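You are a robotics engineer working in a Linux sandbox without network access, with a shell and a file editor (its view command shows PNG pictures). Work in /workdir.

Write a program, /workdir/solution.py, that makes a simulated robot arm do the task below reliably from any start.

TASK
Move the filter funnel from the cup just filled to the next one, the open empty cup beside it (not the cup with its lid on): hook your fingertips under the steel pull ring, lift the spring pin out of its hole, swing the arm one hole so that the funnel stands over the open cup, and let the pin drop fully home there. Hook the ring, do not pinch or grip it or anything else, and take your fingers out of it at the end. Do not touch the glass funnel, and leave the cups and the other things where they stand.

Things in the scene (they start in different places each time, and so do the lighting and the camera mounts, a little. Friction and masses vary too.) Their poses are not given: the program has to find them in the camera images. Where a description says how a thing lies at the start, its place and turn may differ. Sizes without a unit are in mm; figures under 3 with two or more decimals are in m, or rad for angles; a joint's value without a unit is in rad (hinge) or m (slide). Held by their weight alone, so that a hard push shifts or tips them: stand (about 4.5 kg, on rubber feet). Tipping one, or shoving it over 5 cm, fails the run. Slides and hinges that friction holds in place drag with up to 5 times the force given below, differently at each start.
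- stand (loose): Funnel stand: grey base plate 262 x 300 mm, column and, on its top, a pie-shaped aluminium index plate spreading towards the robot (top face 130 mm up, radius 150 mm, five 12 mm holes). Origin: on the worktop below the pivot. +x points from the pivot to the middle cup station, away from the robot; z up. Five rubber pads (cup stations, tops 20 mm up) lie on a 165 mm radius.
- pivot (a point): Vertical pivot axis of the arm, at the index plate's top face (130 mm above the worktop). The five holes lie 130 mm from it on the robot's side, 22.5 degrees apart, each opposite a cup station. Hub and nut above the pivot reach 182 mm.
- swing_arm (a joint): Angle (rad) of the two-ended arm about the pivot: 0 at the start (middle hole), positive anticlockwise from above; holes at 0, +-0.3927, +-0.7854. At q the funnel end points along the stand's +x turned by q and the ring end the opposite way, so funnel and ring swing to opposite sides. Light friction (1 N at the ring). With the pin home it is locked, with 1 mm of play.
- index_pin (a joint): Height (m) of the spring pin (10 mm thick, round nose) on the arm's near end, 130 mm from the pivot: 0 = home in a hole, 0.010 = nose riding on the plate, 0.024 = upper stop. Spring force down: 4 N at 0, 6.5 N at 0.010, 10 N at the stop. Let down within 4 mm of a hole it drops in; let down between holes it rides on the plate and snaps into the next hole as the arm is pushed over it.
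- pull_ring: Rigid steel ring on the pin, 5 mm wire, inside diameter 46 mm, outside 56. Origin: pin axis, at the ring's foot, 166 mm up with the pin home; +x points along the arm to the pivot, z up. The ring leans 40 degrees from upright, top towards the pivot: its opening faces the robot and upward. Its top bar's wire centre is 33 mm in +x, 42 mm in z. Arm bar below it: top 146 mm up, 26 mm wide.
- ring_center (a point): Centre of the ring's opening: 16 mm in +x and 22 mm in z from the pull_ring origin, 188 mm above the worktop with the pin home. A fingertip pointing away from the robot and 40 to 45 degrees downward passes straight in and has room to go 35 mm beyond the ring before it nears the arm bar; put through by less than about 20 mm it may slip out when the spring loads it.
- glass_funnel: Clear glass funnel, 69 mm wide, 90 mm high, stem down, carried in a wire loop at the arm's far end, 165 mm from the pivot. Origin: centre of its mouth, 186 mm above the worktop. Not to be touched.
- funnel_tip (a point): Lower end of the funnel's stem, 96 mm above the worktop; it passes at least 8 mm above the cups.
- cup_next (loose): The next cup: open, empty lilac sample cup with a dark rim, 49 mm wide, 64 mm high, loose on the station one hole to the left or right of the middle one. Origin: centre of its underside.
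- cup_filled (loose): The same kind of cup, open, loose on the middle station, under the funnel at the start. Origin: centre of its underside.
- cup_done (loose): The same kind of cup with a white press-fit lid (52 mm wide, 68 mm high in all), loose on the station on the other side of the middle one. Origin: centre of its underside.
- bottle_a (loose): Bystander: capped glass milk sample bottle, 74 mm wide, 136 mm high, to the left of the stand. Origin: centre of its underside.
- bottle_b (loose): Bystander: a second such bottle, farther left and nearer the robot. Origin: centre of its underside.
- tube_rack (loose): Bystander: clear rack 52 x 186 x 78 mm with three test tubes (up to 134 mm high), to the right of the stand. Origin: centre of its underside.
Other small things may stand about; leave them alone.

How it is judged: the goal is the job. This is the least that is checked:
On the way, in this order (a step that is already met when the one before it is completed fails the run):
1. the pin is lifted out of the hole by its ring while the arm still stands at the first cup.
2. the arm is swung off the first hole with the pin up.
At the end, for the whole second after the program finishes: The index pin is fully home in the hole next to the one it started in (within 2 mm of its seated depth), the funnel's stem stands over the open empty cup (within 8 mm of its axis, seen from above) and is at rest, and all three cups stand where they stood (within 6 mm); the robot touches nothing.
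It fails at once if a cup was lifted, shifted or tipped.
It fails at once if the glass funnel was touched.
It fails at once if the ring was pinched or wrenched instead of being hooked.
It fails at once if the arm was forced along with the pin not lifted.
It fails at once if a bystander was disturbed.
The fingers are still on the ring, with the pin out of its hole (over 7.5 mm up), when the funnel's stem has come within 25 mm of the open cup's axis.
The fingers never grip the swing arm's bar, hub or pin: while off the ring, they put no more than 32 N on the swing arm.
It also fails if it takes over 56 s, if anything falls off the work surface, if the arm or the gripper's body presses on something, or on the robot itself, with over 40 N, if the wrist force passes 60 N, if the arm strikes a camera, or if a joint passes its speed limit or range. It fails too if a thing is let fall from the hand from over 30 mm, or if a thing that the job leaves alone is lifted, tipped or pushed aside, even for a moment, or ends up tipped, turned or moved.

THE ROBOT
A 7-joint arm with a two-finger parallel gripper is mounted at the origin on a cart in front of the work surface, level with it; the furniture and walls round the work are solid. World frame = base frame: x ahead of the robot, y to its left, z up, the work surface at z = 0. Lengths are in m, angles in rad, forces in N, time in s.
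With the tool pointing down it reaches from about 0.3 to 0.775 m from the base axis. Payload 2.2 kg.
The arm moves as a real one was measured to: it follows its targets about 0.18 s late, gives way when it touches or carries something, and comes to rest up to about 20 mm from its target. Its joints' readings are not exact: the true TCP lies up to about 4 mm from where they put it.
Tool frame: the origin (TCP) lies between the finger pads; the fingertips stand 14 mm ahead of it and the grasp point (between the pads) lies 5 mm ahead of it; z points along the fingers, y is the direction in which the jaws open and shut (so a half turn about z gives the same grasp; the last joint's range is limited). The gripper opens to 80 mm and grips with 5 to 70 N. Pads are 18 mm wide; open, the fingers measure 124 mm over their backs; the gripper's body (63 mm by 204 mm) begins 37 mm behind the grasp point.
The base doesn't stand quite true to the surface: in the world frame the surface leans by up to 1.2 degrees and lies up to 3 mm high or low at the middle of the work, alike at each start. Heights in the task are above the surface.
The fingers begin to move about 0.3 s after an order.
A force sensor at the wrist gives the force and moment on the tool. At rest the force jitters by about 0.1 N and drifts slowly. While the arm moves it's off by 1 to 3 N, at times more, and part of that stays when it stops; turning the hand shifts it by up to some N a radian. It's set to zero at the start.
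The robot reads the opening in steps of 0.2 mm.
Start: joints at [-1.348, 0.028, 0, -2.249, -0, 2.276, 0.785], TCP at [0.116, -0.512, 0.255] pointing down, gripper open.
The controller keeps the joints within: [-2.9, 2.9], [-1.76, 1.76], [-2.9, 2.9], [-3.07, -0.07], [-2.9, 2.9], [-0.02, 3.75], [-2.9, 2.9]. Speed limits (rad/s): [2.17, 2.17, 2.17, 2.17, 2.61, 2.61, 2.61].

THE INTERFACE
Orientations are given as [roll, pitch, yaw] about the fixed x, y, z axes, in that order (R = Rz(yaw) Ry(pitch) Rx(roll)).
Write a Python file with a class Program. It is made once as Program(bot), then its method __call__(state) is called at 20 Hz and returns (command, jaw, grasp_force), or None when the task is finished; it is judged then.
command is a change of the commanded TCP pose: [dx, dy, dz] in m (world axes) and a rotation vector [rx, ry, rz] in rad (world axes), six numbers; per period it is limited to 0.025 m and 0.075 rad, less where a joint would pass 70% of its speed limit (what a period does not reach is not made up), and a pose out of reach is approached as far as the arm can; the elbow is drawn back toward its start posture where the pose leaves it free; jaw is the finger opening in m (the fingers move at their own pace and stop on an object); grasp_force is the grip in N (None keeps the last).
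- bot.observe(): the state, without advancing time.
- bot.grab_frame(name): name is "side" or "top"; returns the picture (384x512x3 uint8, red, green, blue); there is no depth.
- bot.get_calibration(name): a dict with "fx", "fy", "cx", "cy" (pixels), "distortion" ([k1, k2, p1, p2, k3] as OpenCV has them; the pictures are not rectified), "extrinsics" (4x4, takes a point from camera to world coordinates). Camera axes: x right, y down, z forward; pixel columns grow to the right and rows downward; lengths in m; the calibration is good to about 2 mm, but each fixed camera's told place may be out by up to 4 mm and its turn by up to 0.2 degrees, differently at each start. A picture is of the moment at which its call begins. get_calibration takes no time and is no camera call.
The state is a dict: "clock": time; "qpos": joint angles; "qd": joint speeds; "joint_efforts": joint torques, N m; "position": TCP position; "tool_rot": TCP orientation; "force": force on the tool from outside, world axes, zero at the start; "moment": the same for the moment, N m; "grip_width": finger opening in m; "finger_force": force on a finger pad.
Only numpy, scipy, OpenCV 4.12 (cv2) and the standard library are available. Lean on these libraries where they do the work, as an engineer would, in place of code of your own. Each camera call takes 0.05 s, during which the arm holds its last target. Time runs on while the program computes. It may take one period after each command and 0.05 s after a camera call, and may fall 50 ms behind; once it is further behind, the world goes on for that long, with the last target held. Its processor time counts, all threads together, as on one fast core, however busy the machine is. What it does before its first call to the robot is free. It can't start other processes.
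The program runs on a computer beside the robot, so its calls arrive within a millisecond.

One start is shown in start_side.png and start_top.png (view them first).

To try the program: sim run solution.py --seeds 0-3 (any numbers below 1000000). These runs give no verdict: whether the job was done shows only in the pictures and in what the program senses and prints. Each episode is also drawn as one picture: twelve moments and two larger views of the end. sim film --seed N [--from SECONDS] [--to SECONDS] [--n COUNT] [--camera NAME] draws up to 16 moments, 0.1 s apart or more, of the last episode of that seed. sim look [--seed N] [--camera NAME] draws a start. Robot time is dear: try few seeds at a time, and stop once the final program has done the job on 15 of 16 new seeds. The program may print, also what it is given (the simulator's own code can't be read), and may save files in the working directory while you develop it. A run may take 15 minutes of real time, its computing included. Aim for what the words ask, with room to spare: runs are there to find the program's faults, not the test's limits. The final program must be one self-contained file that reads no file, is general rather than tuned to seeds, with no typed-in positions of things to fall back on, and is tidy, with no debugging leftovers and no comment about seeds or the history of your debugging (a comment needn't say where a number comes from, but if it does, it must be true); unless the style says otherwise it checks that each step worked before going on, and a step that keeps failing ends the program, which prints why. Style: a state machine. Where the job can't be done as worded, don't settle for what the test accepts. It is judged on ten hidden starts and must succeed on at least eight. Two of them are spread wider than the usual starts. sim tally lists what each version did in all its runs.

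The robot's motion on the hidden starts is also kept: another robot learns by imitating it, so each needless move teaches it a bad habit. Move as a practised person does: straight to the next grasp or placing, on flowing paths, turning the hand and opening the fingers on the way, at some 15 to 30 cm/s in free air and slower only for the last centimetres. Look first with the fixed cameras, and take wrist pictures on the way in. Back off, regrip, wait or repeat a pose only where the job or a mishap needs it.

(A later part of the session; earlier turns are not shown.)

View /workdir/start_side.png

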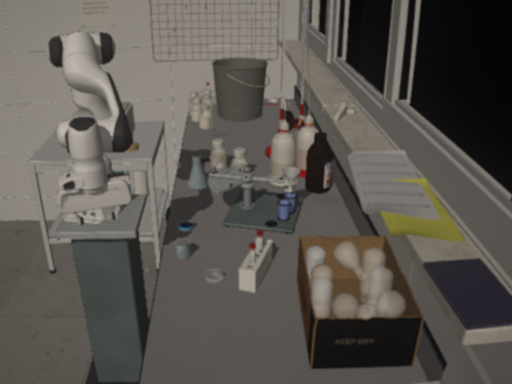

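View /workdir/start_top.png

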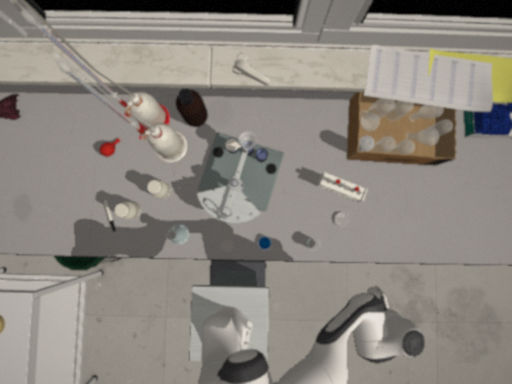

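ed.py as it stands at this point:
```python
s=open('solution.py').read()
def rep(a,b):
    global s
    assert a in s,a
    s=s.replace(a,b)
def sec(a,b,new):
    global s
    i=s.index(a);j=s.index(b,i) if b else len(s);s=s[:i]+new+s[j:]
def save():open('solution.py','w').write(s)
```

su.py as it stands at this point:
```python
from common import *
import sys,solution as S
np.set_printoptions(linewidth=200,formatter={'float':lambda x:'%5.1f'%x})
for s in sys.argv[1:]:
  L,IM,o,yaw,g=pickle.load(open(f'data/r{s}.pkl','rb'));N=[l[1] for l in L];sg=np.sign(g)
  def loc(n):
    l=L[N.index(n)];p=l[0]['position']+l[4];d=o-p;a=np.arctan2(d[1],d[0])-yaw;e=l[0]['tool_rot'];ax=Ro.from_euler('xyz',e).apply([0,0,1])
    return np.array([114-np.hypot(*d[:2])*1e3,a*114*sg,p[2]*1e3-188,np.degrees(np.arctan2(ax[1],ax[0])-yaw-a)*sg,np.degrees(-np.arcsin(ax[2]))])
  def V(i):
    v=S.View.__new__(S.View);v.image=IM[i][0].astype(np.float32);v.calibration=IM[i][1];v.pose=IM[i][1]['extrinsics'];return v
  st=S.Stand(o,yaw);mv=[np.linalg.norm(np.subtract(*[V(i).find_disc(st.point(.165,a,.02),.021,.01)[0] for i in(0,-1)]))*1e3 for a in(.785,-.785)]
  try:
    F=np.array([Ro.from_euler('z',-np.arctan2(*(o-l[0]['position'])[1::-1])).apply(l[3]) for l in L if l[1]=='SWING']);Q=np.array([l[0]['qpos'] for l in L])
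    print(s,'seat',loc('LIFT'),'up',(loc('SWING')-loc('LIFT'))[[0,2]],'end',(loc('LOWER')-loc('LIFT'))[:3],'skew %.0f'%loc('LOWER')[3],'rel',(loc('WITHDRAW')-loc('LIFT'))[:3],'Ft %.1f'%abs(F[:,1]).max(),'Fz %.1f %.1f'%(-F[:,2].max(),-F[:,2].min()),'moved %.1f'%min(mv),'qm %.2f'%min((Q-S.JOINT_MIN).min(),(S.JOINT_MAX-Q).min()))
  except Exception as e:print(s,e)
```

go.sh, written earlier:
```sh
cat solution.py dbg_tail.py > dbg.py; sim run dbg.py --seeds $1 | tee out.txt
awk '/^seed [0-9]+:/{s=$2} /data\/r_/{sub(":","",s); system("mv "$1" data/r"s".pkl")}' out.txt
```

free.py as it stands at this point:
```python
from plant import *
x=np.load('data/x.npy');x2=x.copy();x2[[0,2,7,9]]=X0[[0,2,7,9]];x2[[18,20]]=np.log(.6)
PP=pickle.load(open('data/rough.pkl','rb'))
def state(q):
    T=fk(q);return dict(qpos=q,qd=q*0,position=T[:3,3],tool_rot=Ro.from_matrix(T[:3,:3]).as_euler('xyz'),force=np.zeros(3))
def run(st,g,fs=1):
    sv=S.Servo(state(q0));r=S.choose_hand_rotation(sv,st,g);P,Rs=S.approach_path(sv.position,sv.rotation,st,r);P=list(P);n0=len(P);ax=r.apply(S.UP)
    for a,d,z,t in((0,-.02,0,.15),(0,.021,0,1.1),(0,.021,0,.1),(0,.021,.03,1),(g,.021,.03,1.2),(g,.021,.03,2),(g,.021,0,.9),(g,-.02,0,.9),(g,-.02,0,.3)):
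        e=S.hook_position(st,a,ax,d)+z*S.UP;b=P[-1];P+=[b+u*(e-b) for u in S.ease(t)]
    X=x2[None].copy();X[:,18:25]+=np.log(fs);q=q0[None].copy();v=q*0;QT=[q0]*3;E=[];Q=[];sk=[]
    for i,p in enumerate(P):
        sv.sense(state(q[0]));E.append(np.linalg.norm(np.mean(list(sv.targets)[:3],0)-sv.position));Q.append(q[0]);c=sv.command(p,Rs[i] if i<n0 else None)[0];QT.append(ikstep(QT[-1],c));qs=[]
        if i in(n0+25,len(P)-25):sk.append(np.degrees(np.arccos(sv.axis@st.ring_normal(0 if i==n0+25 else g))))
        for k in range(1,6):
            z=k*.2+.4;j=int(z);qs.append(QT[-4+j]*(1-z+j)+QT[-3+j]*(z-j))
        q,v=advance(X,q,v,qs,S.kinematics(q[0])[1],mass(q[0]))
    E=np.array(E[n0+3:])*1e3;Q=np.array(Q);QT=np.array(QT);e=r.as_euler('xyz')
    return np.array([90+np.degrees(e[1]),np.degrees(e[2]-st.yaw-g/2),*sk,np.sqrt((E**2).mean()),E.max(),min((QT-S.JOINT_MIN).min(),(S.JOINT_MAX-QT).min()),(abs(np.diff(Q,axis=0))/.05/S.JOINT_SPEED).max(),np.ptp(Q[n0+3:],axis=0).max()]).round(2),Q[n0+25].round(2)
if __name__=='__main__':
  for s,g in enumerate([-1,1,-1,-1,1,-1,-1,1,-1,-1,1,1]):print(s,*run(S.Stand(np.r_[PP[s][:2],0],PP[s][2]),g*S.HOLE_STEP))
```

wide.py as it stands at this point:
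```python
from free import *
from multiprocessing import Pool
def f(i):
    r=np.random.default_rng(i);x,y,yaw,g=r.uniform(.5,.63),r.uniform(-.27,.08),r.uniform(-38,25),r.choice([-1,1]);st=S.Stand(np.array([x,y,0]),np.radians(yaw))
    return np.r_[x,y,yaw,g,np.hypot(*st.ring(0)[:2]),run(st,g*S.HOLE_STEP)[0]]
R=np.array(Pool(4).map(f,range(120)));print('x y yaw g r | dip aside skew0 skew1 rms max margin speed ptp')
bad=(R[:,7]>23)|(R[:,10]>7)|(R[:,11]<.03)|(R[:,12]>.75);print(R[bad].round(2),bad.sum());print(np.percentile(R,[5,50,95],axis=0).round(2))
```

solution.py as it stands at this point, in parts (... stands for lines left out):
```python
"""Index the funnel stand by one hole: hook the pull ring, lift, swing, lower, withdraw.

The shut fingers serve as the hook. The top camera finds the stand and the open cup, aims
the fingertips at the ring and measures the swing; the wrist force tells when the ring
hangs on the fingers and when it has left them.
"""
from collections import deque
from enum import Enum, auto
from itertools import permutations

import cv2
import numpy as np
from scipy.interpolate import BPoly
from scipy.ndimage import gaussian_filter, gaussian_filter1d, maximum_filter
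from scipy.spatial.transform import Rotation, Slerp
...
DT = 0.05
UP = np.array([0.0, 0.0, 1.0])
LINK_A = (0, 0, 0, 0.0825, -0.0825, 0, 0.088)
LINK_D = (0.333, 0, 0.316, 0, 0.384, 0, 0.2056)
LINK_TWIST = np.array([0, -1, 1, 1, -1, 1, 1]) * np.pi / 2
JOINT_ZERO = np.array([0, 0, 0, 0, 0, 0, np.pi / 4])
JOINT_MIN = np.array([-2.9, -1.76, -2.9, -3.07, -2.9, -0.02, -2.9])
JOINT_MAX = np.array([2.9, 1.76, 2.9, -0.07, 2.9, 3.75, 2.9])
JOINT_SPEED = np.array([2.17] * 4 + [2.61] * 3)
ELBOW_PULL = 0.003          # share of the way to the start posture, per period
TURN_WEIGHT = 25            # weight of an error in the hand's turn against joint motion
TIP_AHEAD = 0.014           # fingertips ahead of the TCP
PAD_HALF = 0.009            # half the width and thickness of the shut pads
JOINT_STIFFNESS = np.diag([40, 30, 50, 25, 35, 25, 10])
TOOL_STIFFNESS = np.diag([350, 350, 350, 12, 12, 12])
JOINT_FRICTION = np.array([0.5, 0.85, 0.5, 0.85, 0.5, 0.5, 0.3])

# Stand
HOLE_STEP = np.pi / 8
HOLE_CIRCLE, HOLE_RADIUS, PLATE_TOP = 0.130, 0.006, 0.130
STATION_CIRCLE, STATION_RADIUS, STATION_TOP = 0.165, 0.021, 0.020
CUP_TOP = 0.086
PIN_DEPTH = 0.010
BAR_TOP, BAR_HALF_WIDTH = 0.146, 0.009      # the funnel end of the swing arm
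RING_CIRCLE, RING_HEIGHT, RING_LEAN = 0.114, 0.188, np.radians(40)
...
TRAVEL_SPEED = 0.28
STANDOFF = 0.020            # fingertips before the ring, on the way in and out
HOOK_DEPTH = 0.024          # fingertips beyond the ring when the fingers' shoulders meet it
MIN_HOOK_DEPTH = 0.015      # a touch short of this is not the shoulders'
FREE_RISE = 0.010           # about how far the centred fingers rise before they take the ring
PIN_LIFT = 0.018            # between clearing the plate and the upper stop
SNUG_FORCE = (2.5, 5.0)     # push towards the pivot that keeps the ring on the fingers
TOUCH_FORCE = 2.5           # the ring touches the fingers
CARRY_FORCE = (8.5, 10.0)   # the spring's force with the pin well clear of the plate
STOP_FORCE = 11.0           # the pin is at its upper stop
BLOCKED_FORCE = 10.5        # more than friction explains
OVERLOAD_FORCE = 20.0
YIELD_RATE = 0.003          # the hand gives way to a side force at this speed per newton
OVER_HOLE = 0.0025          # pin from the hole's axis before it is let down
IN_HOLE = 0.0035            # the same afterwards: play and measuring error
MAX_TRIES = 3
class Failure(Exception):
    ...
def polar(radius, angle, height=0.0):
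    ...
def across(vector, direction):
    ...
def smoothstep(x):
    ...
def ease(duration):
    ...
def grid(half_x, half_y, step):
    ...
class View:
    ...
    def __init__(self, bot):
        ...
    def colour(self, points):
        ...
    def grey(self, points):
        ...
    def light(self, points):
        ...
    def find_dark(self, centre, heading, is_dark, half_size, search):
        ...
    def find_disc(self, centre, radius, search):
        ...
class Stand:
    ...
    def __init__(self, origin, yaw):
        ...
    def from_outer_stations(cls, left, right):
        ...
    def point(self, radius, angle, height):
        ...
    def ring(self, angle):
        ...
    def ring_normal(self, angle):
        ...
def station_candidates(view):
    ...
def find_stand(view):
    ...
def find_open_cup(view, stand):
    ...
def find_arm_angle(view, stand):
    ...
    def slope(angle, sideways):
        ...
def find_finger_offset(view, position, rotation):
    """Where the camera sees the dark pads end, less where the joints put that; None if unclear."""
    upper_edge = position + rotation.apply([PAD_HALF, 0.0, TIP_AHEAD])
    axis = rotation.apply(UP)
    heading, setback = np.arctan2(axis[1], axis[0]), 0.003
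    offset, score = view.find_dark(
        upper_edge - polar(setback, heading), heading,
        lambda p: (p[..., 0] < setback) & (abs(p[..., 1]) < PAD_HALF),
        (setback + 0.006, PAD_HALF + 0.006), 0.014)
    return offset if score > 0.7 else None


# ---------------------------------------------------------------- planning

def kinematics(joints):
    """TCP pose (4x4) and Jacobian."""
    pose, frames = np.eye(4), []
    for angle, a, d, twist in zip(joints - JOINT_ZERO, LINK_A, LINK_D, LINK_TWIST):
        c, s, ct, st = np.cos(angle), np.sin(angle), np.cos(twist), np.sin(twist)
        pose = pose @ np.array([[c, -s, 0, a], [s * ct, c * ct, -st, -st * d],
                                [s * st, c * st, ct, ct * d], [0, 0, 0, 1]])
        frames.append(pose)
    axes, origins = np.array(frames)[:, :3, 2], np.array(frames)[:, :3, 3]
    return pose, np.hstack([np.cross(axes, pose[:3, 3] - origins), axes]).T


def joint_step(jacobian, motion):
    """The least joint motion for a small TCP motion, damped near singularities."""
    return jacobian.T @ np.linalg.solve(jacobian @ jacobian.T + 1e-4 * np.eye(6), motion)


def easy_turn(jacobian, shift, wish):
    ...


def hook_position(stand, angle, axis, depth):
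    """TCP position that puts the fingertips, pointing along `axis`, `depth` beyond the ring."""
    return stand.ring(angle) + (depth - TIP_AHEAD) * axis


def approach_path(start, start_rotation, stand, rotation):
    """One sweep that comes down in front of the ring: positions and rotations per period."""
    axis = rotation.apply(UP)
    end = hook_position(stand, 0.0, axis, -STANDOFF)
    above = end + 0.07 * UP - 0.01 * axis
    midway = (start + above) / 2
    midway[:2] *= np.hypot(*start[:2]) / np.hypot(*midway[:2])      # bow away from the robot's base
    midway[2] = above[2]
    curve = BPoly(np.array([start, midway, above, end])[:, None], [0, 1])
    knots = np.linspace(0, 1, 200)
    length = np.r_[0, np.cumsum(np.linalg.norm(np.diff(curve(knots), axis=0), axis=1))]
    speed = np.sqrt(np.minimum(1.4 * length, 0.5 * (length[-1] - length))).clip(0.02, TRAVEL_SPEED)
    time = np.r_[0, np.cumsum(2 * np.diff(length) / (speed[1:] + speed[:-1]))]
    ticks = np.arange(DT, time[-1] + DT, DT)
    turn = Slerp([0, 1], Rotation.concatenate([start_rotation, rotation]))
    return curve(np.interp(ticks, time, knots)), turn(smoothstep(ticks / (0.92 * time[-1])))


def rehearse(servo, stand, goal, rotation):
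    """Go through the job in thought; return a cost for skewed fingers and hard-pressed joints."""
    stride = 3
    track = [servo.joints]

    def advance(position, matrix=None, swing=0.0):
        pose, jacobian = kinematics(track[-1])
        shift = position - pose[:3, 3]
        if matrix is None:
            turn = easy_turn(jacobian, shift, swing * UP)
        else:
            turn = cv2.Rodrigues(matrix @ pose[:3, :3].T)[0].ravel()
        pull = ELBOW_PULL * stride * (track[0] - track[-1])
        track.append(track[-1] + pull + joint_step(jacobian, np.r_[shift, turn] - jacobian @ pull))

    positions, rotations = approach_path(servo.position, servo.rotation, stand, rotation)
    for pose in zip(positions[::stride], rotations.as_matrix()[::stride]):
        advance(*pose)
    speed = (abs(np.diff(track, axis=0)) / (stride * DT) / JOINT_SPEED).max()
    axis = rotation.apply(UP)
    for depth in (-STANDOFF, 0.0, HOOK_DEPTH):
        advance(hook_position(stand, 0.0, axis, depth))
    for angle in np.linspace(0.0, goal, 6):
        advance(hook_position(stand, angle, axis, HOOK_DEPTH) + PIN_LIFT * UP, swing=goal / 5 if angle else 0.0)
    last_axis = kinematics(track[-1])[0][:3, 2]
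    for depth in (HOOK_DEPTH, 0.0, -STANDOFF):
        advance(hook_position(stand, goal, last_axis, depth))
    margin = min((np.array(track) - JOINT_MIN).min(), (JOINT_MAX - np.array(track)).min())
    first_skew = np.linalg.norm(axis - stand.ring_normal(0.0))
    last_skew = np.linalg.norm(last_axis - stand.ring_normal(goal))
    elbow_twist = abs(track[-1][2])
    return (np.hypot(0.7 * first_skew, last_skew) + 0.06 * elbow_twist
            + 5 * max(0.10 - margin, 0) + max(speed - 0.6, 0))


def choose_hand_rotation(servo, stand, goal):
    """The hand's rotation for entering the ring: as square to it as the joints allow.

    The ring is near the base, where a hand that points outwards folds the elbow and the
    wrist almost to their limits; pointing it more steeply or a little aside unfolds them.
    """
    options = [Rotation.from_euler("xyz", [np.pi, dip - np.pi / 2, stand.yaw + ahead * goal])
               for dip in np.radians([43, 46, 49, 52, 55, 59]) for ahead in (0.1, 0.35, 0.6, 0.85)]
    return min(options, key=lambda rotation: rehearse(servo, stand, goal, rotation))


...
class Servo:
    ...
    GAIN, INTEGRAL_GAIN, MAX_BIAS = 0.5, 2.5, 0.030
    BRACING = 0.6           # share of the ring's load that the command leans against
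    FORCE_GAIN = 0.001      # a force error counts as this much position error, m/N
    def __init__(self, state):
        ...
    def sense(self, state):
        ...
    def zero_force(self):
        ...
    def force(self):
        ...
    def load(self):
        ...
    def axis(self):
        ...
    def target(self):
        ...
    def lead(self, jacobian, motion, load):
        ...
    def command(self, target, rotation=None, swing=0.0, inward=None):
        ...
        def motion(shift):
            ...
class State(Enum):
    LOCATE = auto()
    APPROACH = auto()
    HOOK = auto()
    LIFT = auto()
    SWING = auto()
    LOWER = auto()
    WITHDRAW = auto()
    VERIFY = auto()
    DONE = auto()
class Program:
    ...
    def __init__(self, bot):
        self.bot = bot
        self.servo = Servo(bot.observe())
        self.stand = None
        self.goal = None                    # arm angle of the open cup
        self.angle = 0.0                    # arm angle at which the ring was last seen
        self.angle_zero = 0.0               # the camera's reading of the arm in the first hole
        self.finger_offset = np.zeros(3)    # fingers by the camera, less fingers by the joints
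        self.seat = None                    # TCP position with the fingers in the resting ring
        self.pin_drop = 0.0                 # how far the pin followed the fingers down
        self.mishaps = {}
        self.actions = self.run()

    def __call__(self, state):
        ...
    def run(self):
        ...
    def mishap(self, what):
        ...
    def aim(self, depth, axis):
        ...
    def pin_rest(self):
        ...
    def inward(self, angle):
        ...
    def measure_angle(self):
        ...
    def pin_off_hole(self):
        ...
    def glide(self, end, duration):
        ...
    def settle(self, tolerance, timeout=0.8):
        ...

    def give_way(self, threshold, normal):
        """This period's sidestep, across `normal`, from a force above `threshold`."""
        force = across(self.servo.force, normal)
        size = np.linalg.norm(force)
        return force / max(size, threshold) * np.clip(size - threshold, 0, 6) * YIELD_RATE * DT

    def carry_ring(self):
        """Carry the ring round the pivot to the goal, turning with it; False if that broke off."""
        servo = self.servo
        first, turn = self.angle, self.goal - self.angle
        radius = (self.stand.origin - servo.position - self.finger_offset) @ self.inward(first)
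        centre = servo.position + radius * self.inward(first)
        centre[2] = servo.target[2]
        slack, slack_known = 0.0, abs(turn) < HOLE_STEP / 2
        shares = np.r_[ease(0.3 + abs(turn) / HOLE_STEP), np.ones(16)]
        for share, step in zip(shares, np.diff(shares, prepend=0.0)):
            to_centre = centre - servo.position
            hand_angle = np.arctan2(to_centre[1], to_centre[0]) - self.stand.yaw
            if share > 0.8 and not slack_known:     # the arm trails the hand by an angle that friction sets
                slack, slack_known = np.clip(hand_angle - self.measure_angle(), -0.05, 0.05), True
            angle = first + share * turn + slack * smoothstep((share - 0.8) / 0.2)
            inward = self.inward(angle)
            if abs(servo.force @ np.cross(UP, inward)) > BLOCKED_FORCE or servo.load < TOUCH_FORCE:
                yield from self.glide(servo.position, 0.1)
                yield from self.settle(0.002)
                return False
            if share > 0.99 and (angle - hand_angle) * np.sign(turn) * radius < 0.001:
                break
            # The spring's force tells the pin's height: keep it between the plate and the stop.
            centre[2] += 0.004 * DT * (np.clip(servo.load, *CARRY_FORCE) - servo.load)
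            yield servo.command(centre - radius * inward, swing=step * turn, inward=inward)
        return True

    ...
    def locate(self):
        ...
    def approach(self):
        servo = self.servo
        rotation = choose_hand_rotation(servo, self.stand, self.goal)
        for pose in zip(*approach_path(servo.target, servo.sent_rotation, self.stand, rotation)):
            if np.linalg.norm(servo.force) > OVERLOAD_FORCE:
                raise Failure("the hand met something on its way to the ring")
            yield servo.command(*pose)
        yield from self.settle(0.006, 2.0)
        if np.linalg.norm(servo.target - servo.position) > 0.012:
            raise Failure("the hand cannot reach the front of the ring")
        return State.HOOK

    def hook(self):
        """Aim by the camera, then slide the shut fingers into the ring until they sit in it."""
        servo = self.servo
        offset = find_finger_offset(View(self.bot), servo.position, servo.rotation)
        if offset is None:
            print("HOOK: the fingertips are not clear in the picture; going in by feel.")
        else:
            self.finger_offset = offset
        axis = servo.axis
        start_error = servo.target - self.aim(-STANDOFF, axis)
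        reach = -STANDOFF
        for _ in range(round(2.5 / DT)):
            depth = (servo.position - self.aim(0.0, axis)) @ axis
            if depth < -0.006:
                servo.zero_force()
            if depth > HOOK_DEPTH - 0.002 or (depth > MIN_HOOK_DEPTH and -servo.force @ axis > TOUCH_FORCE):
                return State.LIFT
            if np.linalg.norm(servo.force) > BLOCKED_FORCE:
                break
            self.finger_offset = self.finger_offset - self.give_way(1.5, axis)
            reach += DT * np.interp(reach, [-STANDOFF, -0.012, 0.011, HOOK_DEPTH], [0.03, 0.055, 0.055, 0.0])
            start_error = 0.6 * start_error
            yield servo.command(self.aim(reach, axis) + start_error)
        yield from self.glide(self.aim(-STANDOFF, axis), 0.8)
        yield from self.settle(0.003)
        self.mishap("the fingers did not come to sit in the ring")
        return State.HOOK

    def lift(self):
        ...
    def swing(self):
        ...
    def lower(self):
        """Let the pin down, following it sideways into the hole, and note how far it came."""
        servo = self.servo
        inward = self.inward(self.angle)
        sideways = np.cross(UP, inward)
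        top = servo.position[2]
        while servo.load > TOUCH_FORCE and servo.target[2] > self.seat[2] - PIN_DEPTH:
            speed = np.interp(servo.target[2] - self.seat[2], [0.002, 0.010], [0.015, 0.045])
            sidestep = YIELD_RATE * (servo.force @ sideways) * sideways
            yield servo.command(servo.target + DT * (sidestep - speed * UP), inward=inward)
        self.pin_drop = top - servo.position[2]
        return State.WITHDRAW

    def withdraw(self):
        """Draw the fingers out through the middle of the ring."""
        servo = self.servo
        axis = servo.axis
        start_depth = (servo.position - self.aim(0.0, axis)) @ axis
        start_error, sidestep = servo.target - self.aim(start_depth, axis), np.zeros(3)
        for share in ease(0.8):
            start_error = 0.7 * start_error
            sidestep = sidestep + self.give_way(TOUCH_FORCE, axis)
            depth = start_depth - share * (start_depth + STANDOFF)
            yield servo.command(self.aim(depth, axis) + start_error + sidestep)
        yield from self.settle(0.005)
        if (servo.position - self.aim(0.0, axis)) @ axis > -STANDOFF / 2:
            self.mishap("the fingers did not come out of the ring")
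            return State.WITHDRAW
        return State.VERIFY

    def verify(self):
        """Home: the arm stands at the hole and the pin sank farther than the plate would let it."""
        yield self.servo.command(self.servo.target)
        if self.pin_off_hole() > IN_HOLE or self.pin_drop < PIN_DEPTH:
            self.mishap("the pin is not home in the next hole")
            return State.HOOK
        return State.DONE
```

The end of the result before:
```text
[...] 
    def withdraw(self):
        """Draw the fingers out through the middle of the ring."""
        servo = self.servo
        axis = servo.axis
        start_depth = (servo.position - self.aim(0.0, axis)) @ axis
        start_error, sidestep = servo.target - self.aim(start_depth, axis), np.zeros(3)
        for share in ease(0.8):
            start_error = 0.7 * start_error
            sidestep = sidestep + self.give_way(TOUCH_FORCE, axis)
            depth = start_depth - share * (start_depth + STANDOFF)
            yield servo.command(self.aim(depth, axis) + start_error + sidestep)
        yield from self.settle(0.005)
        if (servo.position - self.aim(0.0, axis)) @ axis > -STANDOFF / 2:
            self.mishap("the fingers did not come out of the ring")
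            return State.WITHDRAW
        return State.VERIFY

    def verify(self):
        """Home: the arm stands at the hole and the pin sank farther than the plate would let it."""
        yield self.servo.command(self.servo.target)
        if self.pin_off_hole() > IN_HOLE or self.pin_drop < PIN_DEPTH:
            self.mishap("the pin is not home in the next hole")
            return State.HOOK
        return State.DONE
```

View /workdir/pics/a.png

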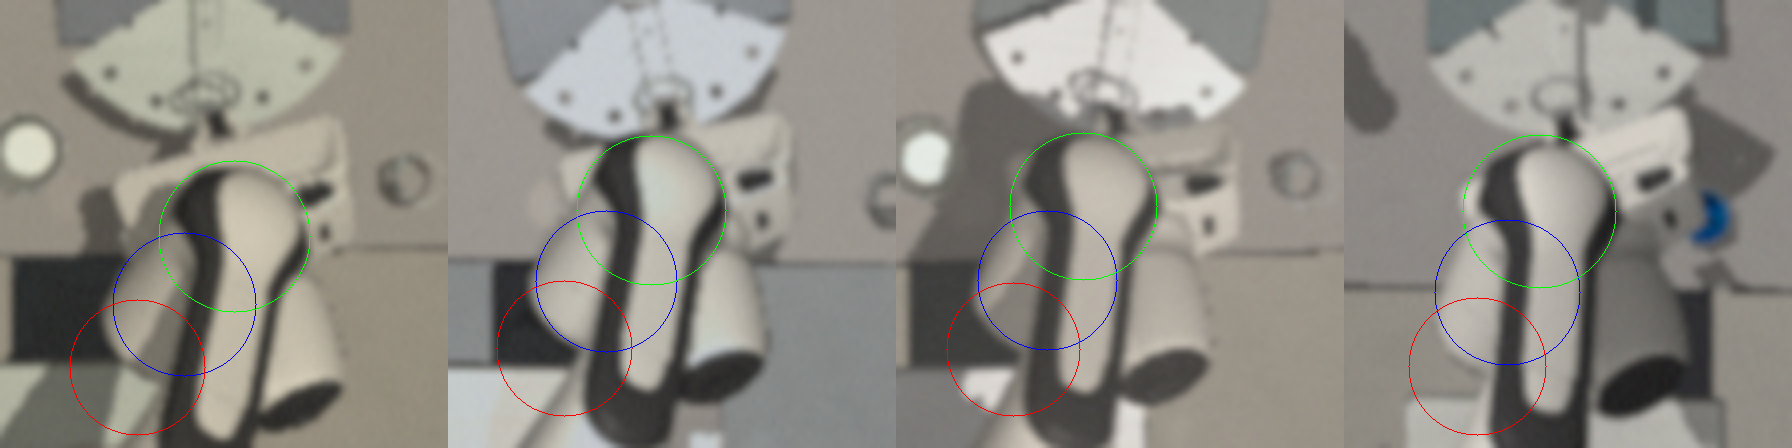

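```bash
cd /workdir; python3 - <<'E'
from ed import *
sec("def kinematics","def joint_step",'''def link_frames(joints):
    """Poses (4x4) of the seven joints' frames; the last is the TCP's."""
    pose, frames = np.eye(4), []
    for angle, a, d, twist in zip(joints - JOINT_ZERO, LINK_A, LINK_D, LINK_TWIST):
        c, s, ct, st = np.cos(angle), np.sin(angle), np.cos(twist), np.sin(twist)
        pose = pose @ np.array([[c, -s, 0, a], [s * ct, c * ct, -st, -st * d],
                                [s * st, c * st, ct, ct * d], [0, 0, 0, 1]])
        frames.append(pose)
    return np.array(frames)


def kinematics(joints):
    """TCP pose (4x4) and Jacobian."""
    frames = link_frames(joints)
    axes, origins = frames[:, :3, 2], frames[:, :3, 3]
    return frames[-1], np.hstack([np.cross(axes, origins[-1] - origins), axes]).T


def sight_clearance(joints, camera):
    """By how much the camera's line of sight to the TCP misses the bulge of the wrist."""
    frames = link_frames(joints)
    tcp = frames[-1, :3, 3]
    bulge = frames[5, :3, 3] - WRIST_BULGE_OFFSET * frames[5, :3, 2]
    sight = (camera - tcp) / np.linalg.norm(camera - tcp)
    return np.linalg.norm(across(bulge - tcp, sight)) - WRIST_BULGE_RADIUS


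''')
rep("JOINT_STIFFNESS = ","WRIST_BULGE_OFFSET, WRIST_BULGE_RADIUS = 0.080, 0.052       # a ball on the sixth joint's axis\nJOINT_STIFFNESS = ")
rep("def approach_path(start, start_rotation, stand, rotation):","def approach_path(start, start_rotation, stand, rotation, pace=1.0):")
rep("speed = np.sqrt(np.minimum","speed = pace * np.sqrt(np.minimum")
rep('''def rehearse(servo, stand, goal, rotation):
    """Go through the job in thought; return a cost for skewed fingers and hard-pressed joints."""''','''def rehearse(servo, stand, goal, camera, rotation):
    """Predict the job's joint motion; skewed or hidden fingers and hard-pressed joints cost."""''')
rep("""    axis = rotation.apply(UP)
    for depth in (-STANDOFF, 0.0, HOOK_DEPTH):""","""    hidden = max(0.010 - sight_clearance(track[-1], camera), 0)
    axis = rotation.apply(UP)
    for depth in (-STANDOFF, 0.0, HOOK_DEPTH):""")
sec("    return (np.hypot(0.7","def choose_hand",'''    cost = (np.hypot(0.7 * first_skew, last_skew) + 0.06 * elbow_twist + 15 * hidden
            + 5 * max(0.10 - margin, 0) + 0.6 * max(speed - EASY_JOINT_SPEED, 0))
    return Plan(cost, rotation, np.clip(EASY_JOINT_SPEED / speed, 0.6, 1.0))


''')
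rep("ELBOW_PULL = ","EASY_JOINT_SPEED = 0.6      # share of the speed limits that a plan may use\nELBOW_PULL = ")
rep("import deque","import deque, namedtuple")
rep("def link_frames",'Plan = namedtuple("Plan", "cost rotation pace")\n\n\ndef link_frames')
rep("def choose_hand_rotation(servo, stand, goal):","def choose_plan(servo, stand, goal, camera):")
rep('"""The hand\'s rotation for entering','"""Choose the hand\'s rotation for entering')
rep("return min(options, key=lambda rotation: rehearse(servo, stand, goal, rotation))","return min((rehearse(servo, stand, goal, camera, option) for option in options), key=lambda plan: plan.cost)")
rep("rotation = choose_hand_rotation(servo, self.stand, self.goal)","plan = choose_plan(servo, self.stand, self.goal, self.camera)")
rep("servo.sent_rotation, self.stand, rotation))","servo.sent_rotation, self.stand, plan.rotation, plan.pace))")
rep("        self.stand = None\n",'        self.camera = np.asarray(bot.get_calibration("top")["extrinsics"])[:3, 3]\n        self.stand = None\n')
# swing: long tail, brake ahead of the goal
rep("shares = np.r_[ease(0.3 + abs(turn) / HOLE_STEP), np.ones(16)]","shares = np.r_[1 - (1 - ease(0.3 + 1.3 * abs(turn) / HOLE_STEP)) ** 1.3, np.ones(16)]\n        hand_angle = first")
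rep("            hand_angle = np.arctan2(","            last_angle, hand_angle = hand_angle, np.arctan2(")
rep("""            if share > 0.99 and (angle - hand_angle) * np.sign(turn) * radius < 0.001:""","""            coast = hand_angle - last_angle
            if share > 0.99 and (angle - hand_angle - coast) * np.sign(turn) * radius < 0.0007:""")
rep("""swing=step * turn, inward=inward)
        return True""","""swing=step * turn, inward=inward)
        yield servo.command(servo.target + self.ease_off(inward), inward=inward)
        return True""")
rep("    def carry_ring",'''    def ease_off(self, inward):
        """This period's step round the pivot that relieves the ring of side force."""
        sideways = np.cross(UP, inward)
        return YIELD_RATE * DT * (self.servo.force @ sideways) * sideways

    def carry_ring''')
rep("""        sideways = np.cross(UP, inward)
        top =""","        top =")
rep("""            sidestep = YIELD_RATE * (servo.force @ sideways) * sideways
            yield servo.command(servo.target + DT * (sidestep - speed * UP), inward=inward)""","            yield servo.command(servo.target - speed * DT * UP + self.ease_off(inward), inward=inward)")
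# hook
sec("        offset = find_finger_offset(View","        axis = servo.axis",'''        offset, full_depth = None, HOOK_DEPTH
        if sight_clearance(servo.joints, self.camera) > -0.005:
            offset = find_finger_offset(View(self.bot), servo.position, servo.rotation)
        if offset is None:
            print("HOOK: the fingertips are not clear in the picture; going in by feel.")
            full_depth += 0.008
        else:
            self.finger_offset = offset
''')
rep("if depth > HOOK_DEPTH - 0.002","if depth > full_depth - 0.002");rep("0.011, HOOK_DEPTH]","0.011, full_depth]")
sec('        """Home: the arm',None,'''        """Home: the pin is right over the hole, or near it and sank farther than the plate allows."""
        yield self.servo.command(self.servo.target)
        off_hole = self.pin_off_hole()
        if off_hole < IN_HOLE / 2 or (off_hole < IN_HOLE and self.pin_drop > PIN_DEPTH):
            return State.DONE
        self.mishap("the pin is not home in the next hole")
        return State.HOOK
''')
save()
E
sed -i 's/r=S.choose_hand_rotation(sv,st,g);P,Rs=S.approach_path(sv.position,sv.rotation,st,r)/CAM=np.array([.45,-.08,1.44]);_,r,pace=S.choose_plan(sv,st,g,CAM);P,Rs=S.approach_path(sv.position,sv.rotation,st,r,pace)/; s/np.ptp(Q\[n0+3:\],axis=0).max()\]/pace,S.sight_clearance(Q[n0+3],CAM)*1e3]/' free.py
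sed -i 's/(R\[:,12\]>.75)/(R[:,12]>.75)|(R[:,14]<3)/; s/R\[:,7\]>23/R[:,7]>26/' wide.py
OMP_NUM_THREADS=1 python3 wide.py && { bash go.sh 8 | grep -v 'drawn\|printed'; bash go.sh 12-14 | grep -v 'drawn\|printed'; python3 su.py 8 12 13 14; }
```

```text
x y yaw g r | dip aside skew0 skew1 rms max margin speed ptp
[[  0.52  -0.07 -14.24  -1.     0.41  59.    -7.88  23.45  20.6    2.     7.14   0.09   0.28   1.   160.41]
 [  0.62  -0.24 -20.83  -1.     0.55  52.     9.    16.18  20.1    3.24  13.76   0.37   0.86   1.    66.7 ]
 [  0.5   -0.02 -17.14   1.     0.39  59.     7.88  23.74  22.63   2.41  10.36   0.     0.34   1.   139.96]
 [  0.51  -0.09 -14.38   1.     0.4   59.     7.88  26.03  23.73   1.86   4.17   0.08   0.36   1.   102.  ]
 [  0.63  -0.26 -30.26   1.     0.57  49.    -3.38  16.32  18.26  11.14  28.77   0.41   0.84   1.    26.19]
 [  0.59  -0.22 -10.7   -1.     0.52  55.    -2.25  20.04  17.4    2.03   8.12   0.36   0.71   1.   130.46]] 6
[[  0.51  -0.25 -33.66  -1.     0.41  43.    -9.     5.     9.04   1.34   3.61   0.08   0.32   0.77  10.41]
 [  0.58  -0.08  -5.94   1.     0.48  46.     2.25  10.65  16.87   1.64   4.08   0.21   0.58   1.   135.98]
 [  0.62   0.06  19.49   1.     0.55  59.     9.    23.57  22.07   2.05   6.43   0.44   0.66   1.   178.7 ]]
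seed 8: ran (9.99 s, 0.19 s of it while the program computed)
  peaks (forces smoothed over 0.04 s; joint_speed as a share of its limit): {'wrist_N': 13.58, 'joint_speed': 0.36}
    finger [-3.7 -2.8  0. ] 0.96
    SWING arm mm 27.2 off goal -23.9
    SWING arm mm 50.6 off goal -0.5
    VERIFY arm mm 51.5 off goal 0.4
    Done: the funnel stands over the open cup and the pin is home.
    [('APPROACH', 0.0), ('HOOK', 3.2), ('LIFT', 4.3), ('SWING', 5.4), ('LOWER', 7.0), ('WITHDRAW', 7.7), ('VERIFY', 8.6), ('DONE', 8.6)]
    data/r_19cab5ee.pkl drop 15.1
1 run
seed 12: ran (10.11 s, 0.21 s of it while the program computed)
  peaks (forces smoothed over 0.04 s; joint_speed as a share of its limit): {'wrist_N': 10.76, 'joint_speed': 0.6}
    finger [-5.9  3.9  0. ] 0.92
    SWING arm mm 30.9 off goal -20.1
    SWING arm mm 52.5 off goal 1.5
    VERIFY arm mm 52.7 off goal 1.6
    Done: the funnel stands over the open cup and the pin is home.
    [('APPROACH', 0.0), ('HOOK', 3.3), ('LIFT', 4.2), ('SWING', 5.2), ('LOWER', 6.8), ('WITHDRAW', 7.6), ('VERIFY', 8.7), ('DONE', 8.8)]
    data/r_1a32abc2.pkl drop 20.2
seed 13: ran (9.91 s, 0.26 s of it while the program computed)
  peaks (forces smoothed over 0.04 s; joint_speed as a share of its limit): {'wrist_N': 12.53, 'joint_speed': 0.64}
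    finger [-2.7  3.9  0. ] 0.88
    SWING arm mm 29.9 off goal -21.2
    SWING arm mm 51.4 off goal 0.3
    VERIFY arm mm 52.9 off goal 1.9
    Done: the funnel stands over the open cup and the pin is home.
    [('APPROACH', 0.0), ('HOOK', 3.3), ('LIFT', 4.2), ('SWING', 5.1), ('LOWER', 6.7), ('WITHDRAW', 7.4), ('VERIFY', 8.5), ('DONE', 8.6)]
    data/r_1b450029.pkl drop 18.2
seed 14: ran (9.74 s, 0.24 s of it while the program computed)
  peaks (forces smoothed over 0.04 s; joint_speed as a share of its limit): {'wrist_N': 9.77, 'joint_speed': 0.62}
    finger [-1.6  5.8  0. ] 0.96
    SWING arm mm 30.7 off goal -20.4
    SWING arm mm 51.6 off goal 0.6
    VERIFY arm mm 52.4 off goal 1.3
    Done: the funnel stands over the open cup and the pin is home.
    [('APPROACH', 0.0), ('HOOK', 3.0), ('LIFT', 4.2), ('SWING', 5.1), ('LOWER', 6.7), ('WITHDRAW', 7.5), ('VERIFY', 8.3), ('DONE', 8.4)]
    data/r_19d9cf87.pkl drop 18.0
3 run
8 seat [  4.2  -3.7  -6.4  13.6  55.9] up [  0.9  28.3] end [  0.3  49.1  32.2] skew -12 rel [  1.4  48.5  17.0] Ft 7.6 Fz 8.1 9.2 moved 0.0 qm 0.16
12 seat [  0.4  -1.1  -1.0  21.0  55.1] up [  0.1  26.7] end [ -1.0  43.5  30.9] skew 16 rel [ -0.4  41.4  10.7] Ft 2.7 Fz 8.2 9.7 moved 0.0 qm 0.23
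13 seat [  0.4  -0.9  -1.2  21.5  51.8] up [  0.8  24.1] end [  0.6  43.9  30.3] skew 16 rel [  1.8  42.8  12.0] Ft 6.6 Fz 8.2 10.5 moved 0.0 qm 0.19
14 seat [  5.7   1.0  -6.5   3.8  45.6] up [  3.1  24.1] end [  2.8  44.1  29.7] skew -1 rel [  3.0  43.3  11.6] Ft 4.1 Fz 7.9 9.2 moved 0.0 qm 0.20
```

```bash
cd /workdir; cat >> dbg_tail.py <<'E'
def find_finger_offset(*a): return None
E
bash go.sh 4 | grep -v 'drawn\|printed'; python3 su.py 4; cp dbg_keep.py dbg_tail.py; cat >> dbg_tail.py <<'E'
_P2=Program
class Program(_P2):
    once=True
    def carry_ring(s):
        if not s.once: return (yield from super().carry_ring())
        s.once=False;g=s.goal;s.goal=.4*g
        yield from super().carry_ring();s.goal=g;return False
E
bash go.sh 13 | grep -v 'drawn\|printed'; cp dbg_keep.py dbg_tail.py; sed -n 1,215p solution.py; awk 'length>115' solution.py
```

```text
seed 4: ran (11.24 s, 0.24 s of it while the program computed)
  peaks (forces smoothed over 0.04 s; joint_speed as a share of its limit): {'wrist_N': 10.06, 'joint_speed': 0.35}
    HOOK: the fingertips are not clear in the picture; going in by feel.
    SWING arm mm 27.3 off goal -23.8
    SWING arm mm 48.8 off goal -2.3
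    VERIFY arm mm 49.9 off goal -1.1
    Done: the funnel stands over the open cup and the pin is home.
    [('APPROACH', 0.0), ('HOOK', 3.4), ('LIFT', 4.9), ('SWING', 6.4), ('LOWER', 8.2), ('WITHDRAW', 9.0), ('VERIFY', 9.8), ('DONE', 9.9)]
    data/r_1b692c85.pkl drop 20.3
1 run
4 seat [  8.6  -1.6  -8.9   7.1  53.2] up [  0.6  34.0] end [  1.8  45.6  38.1] skew -13 rel [  2.4  43.2  17.8] Ft 3.1 Fz 8.3 9.6 moved 0.0 qm 0.18
seed 13: ran (14.31 s, 0.26 s of it while the program computed)
  peaks (forces smoothed over 0.04 s; joint_speed as a share of its limit): {'wrist_N': 12.49, 'joint_speed': 0.64}
    finger [-2.7  3.9  0. ] 0.88
    SWING arm mm 18.6 off goal -32.5
    SWING: the arm is held back or the ring has left the fingers.
    VERIFY arm mm 20.7 off goal -30.4
    VERIFY: the pin is not home in the next hole; trying again.
    finger [-3.7  1.2  0. ] 0.95
    SWING arm mm 27.7 off goal -23.4
    SWING arm mm 52.0 off goal 0.9
    VERIFY arm mm 52.5 off goal 1.5
    Done: the funnel stands over the open cup and the pin is home.
    [('APPROACH', 0.0), ('HOOK', 3.3), ('LIFT', 4.2), ('SWING', 5.1), ('LOWER', 5.8), ('WITHDRAW', 6.5), ('VERIFY', 7.4), ('HOOK', 7.4), ('LIFT', 8.5), ('SWING', 9.2), ('LOWER', 10.5), ('WITHDRAW', 11.8), ('VERIFY', 12.9), ('DONE', 13.0)]
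    data/r_1b450029.pkl drop 23.3
1 run
"""Index the funnel stand by one hole: hook the pull ring, lift, swing, lower, withdraw.

The shut fingers serve as the hook. The top camera finds the stand and the open cup, aims
the fingertips at the ring and measures the swing; the wrist force tells when the ring
hangs on the fingers and when it has left them.
"""
from collections import deque, namedtuple
from enum import Enum, auto
from itertools import permutations

import cv2
import numpy as np
from scipy.interpolate import BPoly
from scipy.ndimage import gaussian_filter, gaussian_filter1d, maximum_filter
from scipy.spatial.transform import Rotation, Slerp

# Robot (m, rad, s, N throughout)
DT = 0.05
UP = np.array([0.0, 0.0, 1.0])
LINK_A = (0, 0, 0, 0.0825, -0.0825, 0, 0.088)
LINK_D = (0.333, 0, 0.316, 0, 0.384, 0, 0.2056)
LINK_TWIST = np.array([0, -1, 1, 1, -1, 1, 1]) * np.pi / 2
JOINT_ZERO = np.array([0, 0, 0, 0, 0, 0, np.pi / 4])
JOINT_MIN = np.array([-2.9, -1.76, -2.9, -3.07, -2.9, -0.02, -2.9])
JOINT_MAX = np.array([2.9, 1.76, 2.9, -0.07, 2.9, 3.75, 2.9])
JOINT_SPEED = np.array([2.17] * 4 + [2.61] * 3)
EASY_JOINT_SPEED = 0.6      # share of the speed limits that a plan may use
ELBOW_PULL = 0.003          # share of the way to the start posture, per period
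TURN_WEIGHT = 25            # weight of an error in the hand's turn against joint motion
TIP_AHEAD = 0.014           # fingertips ahead of the TCP
PAD_HALF = 0.009            # half the width and thickness of the shut pads
WRIST_BULGE_OFFSET, WRIST_BULGE_RADIUS = 0.080, 0.052       # a ball on the sixth joint's axis
JOINT_STIFFNESS = np.diag([40, 30, 50, 25, 35, 25, 10])
TOOL_STIFFNESS = np.diag([350, 350, 350, 12, 12, 12])
JOINT_FRICTION = np.array([0.5, 0.85, 0.5, 0.85, 0.5, 0.5, 0.3])

# Stand
HOLE_STEP = np.pi / 8
HOLE_CIRCLE, HOLE_RADIUS, PLATE_TOP = 0.130, 0.006, 0.130
STATION_CIRCLE, STATION_RADIUS, STATION_TOP = 0.165, 0.021, 0.020
CUP_TOP = 0.086
PIN_DEPTH = 0.010
BAR_TOP, BAR_HALF_WIDTH = 0.146, 0.009      # the funnel end of the swing arm
RING_CIRCLE, RING_HEIGHT, RING_LEAN = 0.114, 0.188, np.radians(40)

# Job
TRAVEL_SPEED = 0.28
STANDOFF = 0.020            # fingertips before the ring, on the way in and out
HOOK_DEPTH = 0.024          # fingertips beyond the ring when the fingers' shoulders meet it
MIN_HOOK_DEPTH = 0.015      # a touch short of this is not the shoulders'
FREE_RISE = 0.010           # about how far the centred fingers rise before they take the ring
PIN_LIFT = 0.018            # between clearing the plate and the upper stop
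SNUG_FORCE = (2.5, 5.0)     # push towards the pivot that keeps the ring on the fingers
TOUCH_FORCE = 2.5           # the ring touches the fingers
CARRY_FORCE = (8.5, 10.0)   # the spring's force with the pin well clear of the plate
STOP_FORCE = 11.0           # the pin is at its upper stop
BLOCKED_FORCE = 10.5        # more than friction explains
OVERLOAD_FORCE = 20.0
YIELD_RATE = 0.003          # the hand gives way to a side force at this speed per newton
OVER_HOLE = 0.0025          # pin from the hole's axis before it is let down
IN_HOLE = 0.0035            # the same afterwards: play and measuring error
MAX_TRIES = 3


class Failure(Exception):
    """The job cannot go on; the message says why."""


def polar(radius, angle, height=0.0):
    return np.stack(np.broadcast_arrays(radius * np.cos(angle), radius * np.sin(angle), height), -1)


def across(vector, direction):
    """The part of a vector that is square to a unit direction."""
    return vector - (vector @ direction) * direction


def smoothstep(x):
    x = np.clip(x, 0.0, 1.0)
    return x * x * (3 - 2 * x)


def ease(duration):
    """Progress from 0 to 1, one value per period, starting and ending at rest."""
    steps = max(int(round(duration / DT)), 1)
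    return smoothstep(np.arange(1, steps + 1) / steps)


def grid(half_x, half_y, step):
    """Points of a rectangle about the origin in the x-y plane."""
    nx, ny = round(half_x / step), round(half_y / step)
    x, y = np.mgrid[-nx:nx + 1, -ny:ny + 1] * step
    return np.stack([x, y, np.zeros_like(x)], -1)


# ---------------------------------------------------------------- vision

class View:
    """One picture from the top camera, read at world points."""

    def __init__(self, bot):
        self.image = bot.grab_frame("top").astype(np.float32)
        self.calibration = bot.get_calibration("top")
        self.pose = np.asarray(self.calibration["extrinsics"], float)

    def colour(self, points):
        """Colours seen at a 2-D array of world points."""
        cal = self.calibration
        k1, k2, p1, p2, k3 = cal["distortion"]
        local = (points - self.pose[:3, 3]) @ self.pose[:3, :3]
        x, y = local[..., 0] / local[..., 2], local[..., 1] / local[..., 2]
        r2 = x * x + y * y
        gain = 1 + r2 * (k1 + r2 * (k2 + r2 * k3))
        u = cal["cx"] + cal["fx"] * (x * gain + 2 * p1 * x * y + p2 * (r2 + 2 * x * x))
        v = cal["cy"] + cal["fy"] * (y * gain + 2 * p2 * x * y + p1 * (r2 + 2 * y * y))
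        return cv2.remap(self.image, u.astype(np.float32), v.astype(np.float32),
                         cv2.INTER_CUBIC, borderMode=cv2.BORDER_REPLICATE).clip(0, 255)

    def grey(self, points):
        return self.colour(points).mean(-1)

    def light(self, points):
        """Brightness with the gamma undone, so that a shadow beside an edge moves it less."""
        return 255 * (self.grey(points) / 255) ** 2.2

    def find_dark(self, centre, heading, is_dark, half_size, search):
        """Look for a level dark shape near `centre`; return its offset and correlation."""
        step, blur = 0.0005, 0.0025
        template = gaussian_filter(-is_dark(grid(*half_size, step)).astype(np.float32), blur / step)
        turn = Rotation.from_euler("z", heading).as_matrix()
        area = grid(half_size[0] + search, half_size[1] + search, step)
        scores = cv2.matchTemplate(self.grey(centre + area @ turn.T), template, cv2.TM_CCOEFF_NORMED)
        _, best, _, (column, row) = cv2.minMaxLoc(scores)
        return turn @ grid(search, search, step)[row, column], best

    def find_disc(self, centre, radius, search):
        return self.find_dark(centre, 0.0, lambda p: np.linalg.norm(p, axis=-1) < radius,
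                              (radius + 0.006,) * 2, search)


class Stand:
    """Pose of the funnel stand. Angles are swing arm angles."""

    def __init__(self, origin, yaw):
        self.origin, self.yaw = origin, yaw

    @classmethod
    def from_outer_stations(cls, left, right):
        yaw = np.arctan2(right[0] - left[0], left[1] - right[1])
        middle = polar(STATION_CIRCLE * np.cos(2 * HOLE_STEP), yaw, STATION_TOP)
        return cls((left + right) / 2 - middle, yaw)

    def point(self, radius, angle, height):
        """A point on the funnel's side of the pivot, or on the ring's if the radius is negative."""
        return self.origin + polar(radius, self.yaw + angle, height)

    def ring(self, angle):
        return self.point(-RING_CIRCLE, angle, RING_HEIGHT)

    def ring_normal(self, angle):
        return polar(np.cos(RING_LEAN), self.yaw + angle, -np.sin(RING_LEAN))


def station_candidates(view):
    """Dark spots on the worktop of the size of an empty cup station."""
    step = 0.004
    points = grid(0.36, 0.60, step) + [0.66, 0.0, STATION_TOP]
    distance = np.linalg.norm(grid(0.032, 0.032, step), axis=-1)
    inside = distance < STATION_RADIUS - 0.003
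    around = abs(distance - STATION_RADIUS - 0.006) < 0.003
    contrast = cv2.filter2D(np.log(view.grey(points) + 5), -1, around / around.sum() - inside / inside.sum())
    peaks = (contrast == maximum_filter(contrast, 7)) & (contrast > 0.25)
    return points[peaks][np.argsort(-contrast[peaks])[:30]]


def find_stand(view):
    """Find the two empty outer stations; confirm and refine by the index plate's holes."""
    span = 2 * STATION_CIRCLE * np.sin(2 * HOLE_STEP)
    best, best_score = None, 1.3
    for pair in permutations(station_candidates(view), 2):
        gap = pair[0] - pair[1]
        if abs(np.linalg.norm(gap) - span) > 0.012 or gap[1] < 0.3 * span:
            continue
        shifts, station_scores = zip(*(view.find_disc(p, STATION_RADIUS, 0.008) for p in pair))
        if min(station_scores) < 0.55:
            continue
        stand = Stand.from_outer_stations(*np.add(pair, shifts))
        holes = stand.point(-HOLE_CIRCLE, HOLE_STEP * np.array([-2, -1, 1, 2]), PLATE_TOP)
        shifts, hole_scores = zip(*(view.find_disc(p, HOLE_RADIUS, 0.007) for p in holes))
        score = np.mean(station_scores) + np.median(hole_scores)
        if score > best_score:
            best, best_score = Stand(stand.origin + np.median(shifts, 0), stand.yaw), score
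    return best


def find_open_cup(view, stand):
    """Arm angle of the open cup, or None: the lid is light all over, the open cup dark lilac."""
    patch = grid(0.014, 0.014, 0.002)
    left, right = (view.colour(stand.point(STATION_CIRCLE, angle, CUP_TOP) + patch)[..., :2].mean()
                   for angle in (HOLE_STEP, -HOLE_STEP))
    if min(left, right) > 0.85 * max(left, right):
        return None
    return HOLE_STEP if left < right else -HOLE_STEP


def find_arm_angle(view, stand):
    """Angle of the swing arm, from the two edges of the light bar that carries the funnel."""
    def slope(angle, sideways):
        """Brightness gradient across the bar, one column per angle or sideways offset."""
        radii = np.linspace(0.070, 0.118, 12)[:, None]
        points = stand.point(radii, angle, BAR_TOP) + polar(sideways, stand.yaw + angle + np.pi / 2)
        nudge = polar(0.0015, stand.yaw + angle + np.pi / 2)
        return np.median(view.light(points + nudge) - view.light(points - nudge), 0)

    angles = np.arange(-1.5 * HOLE_STEP, 1.5 * HOLE_STEP, 0.002)
            if (to_go < 0.006 and servo.load > CARRY_FORCE[0] - 0.3) or (to_go < 0.012 and servo.load > STOP_FORCE):
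```

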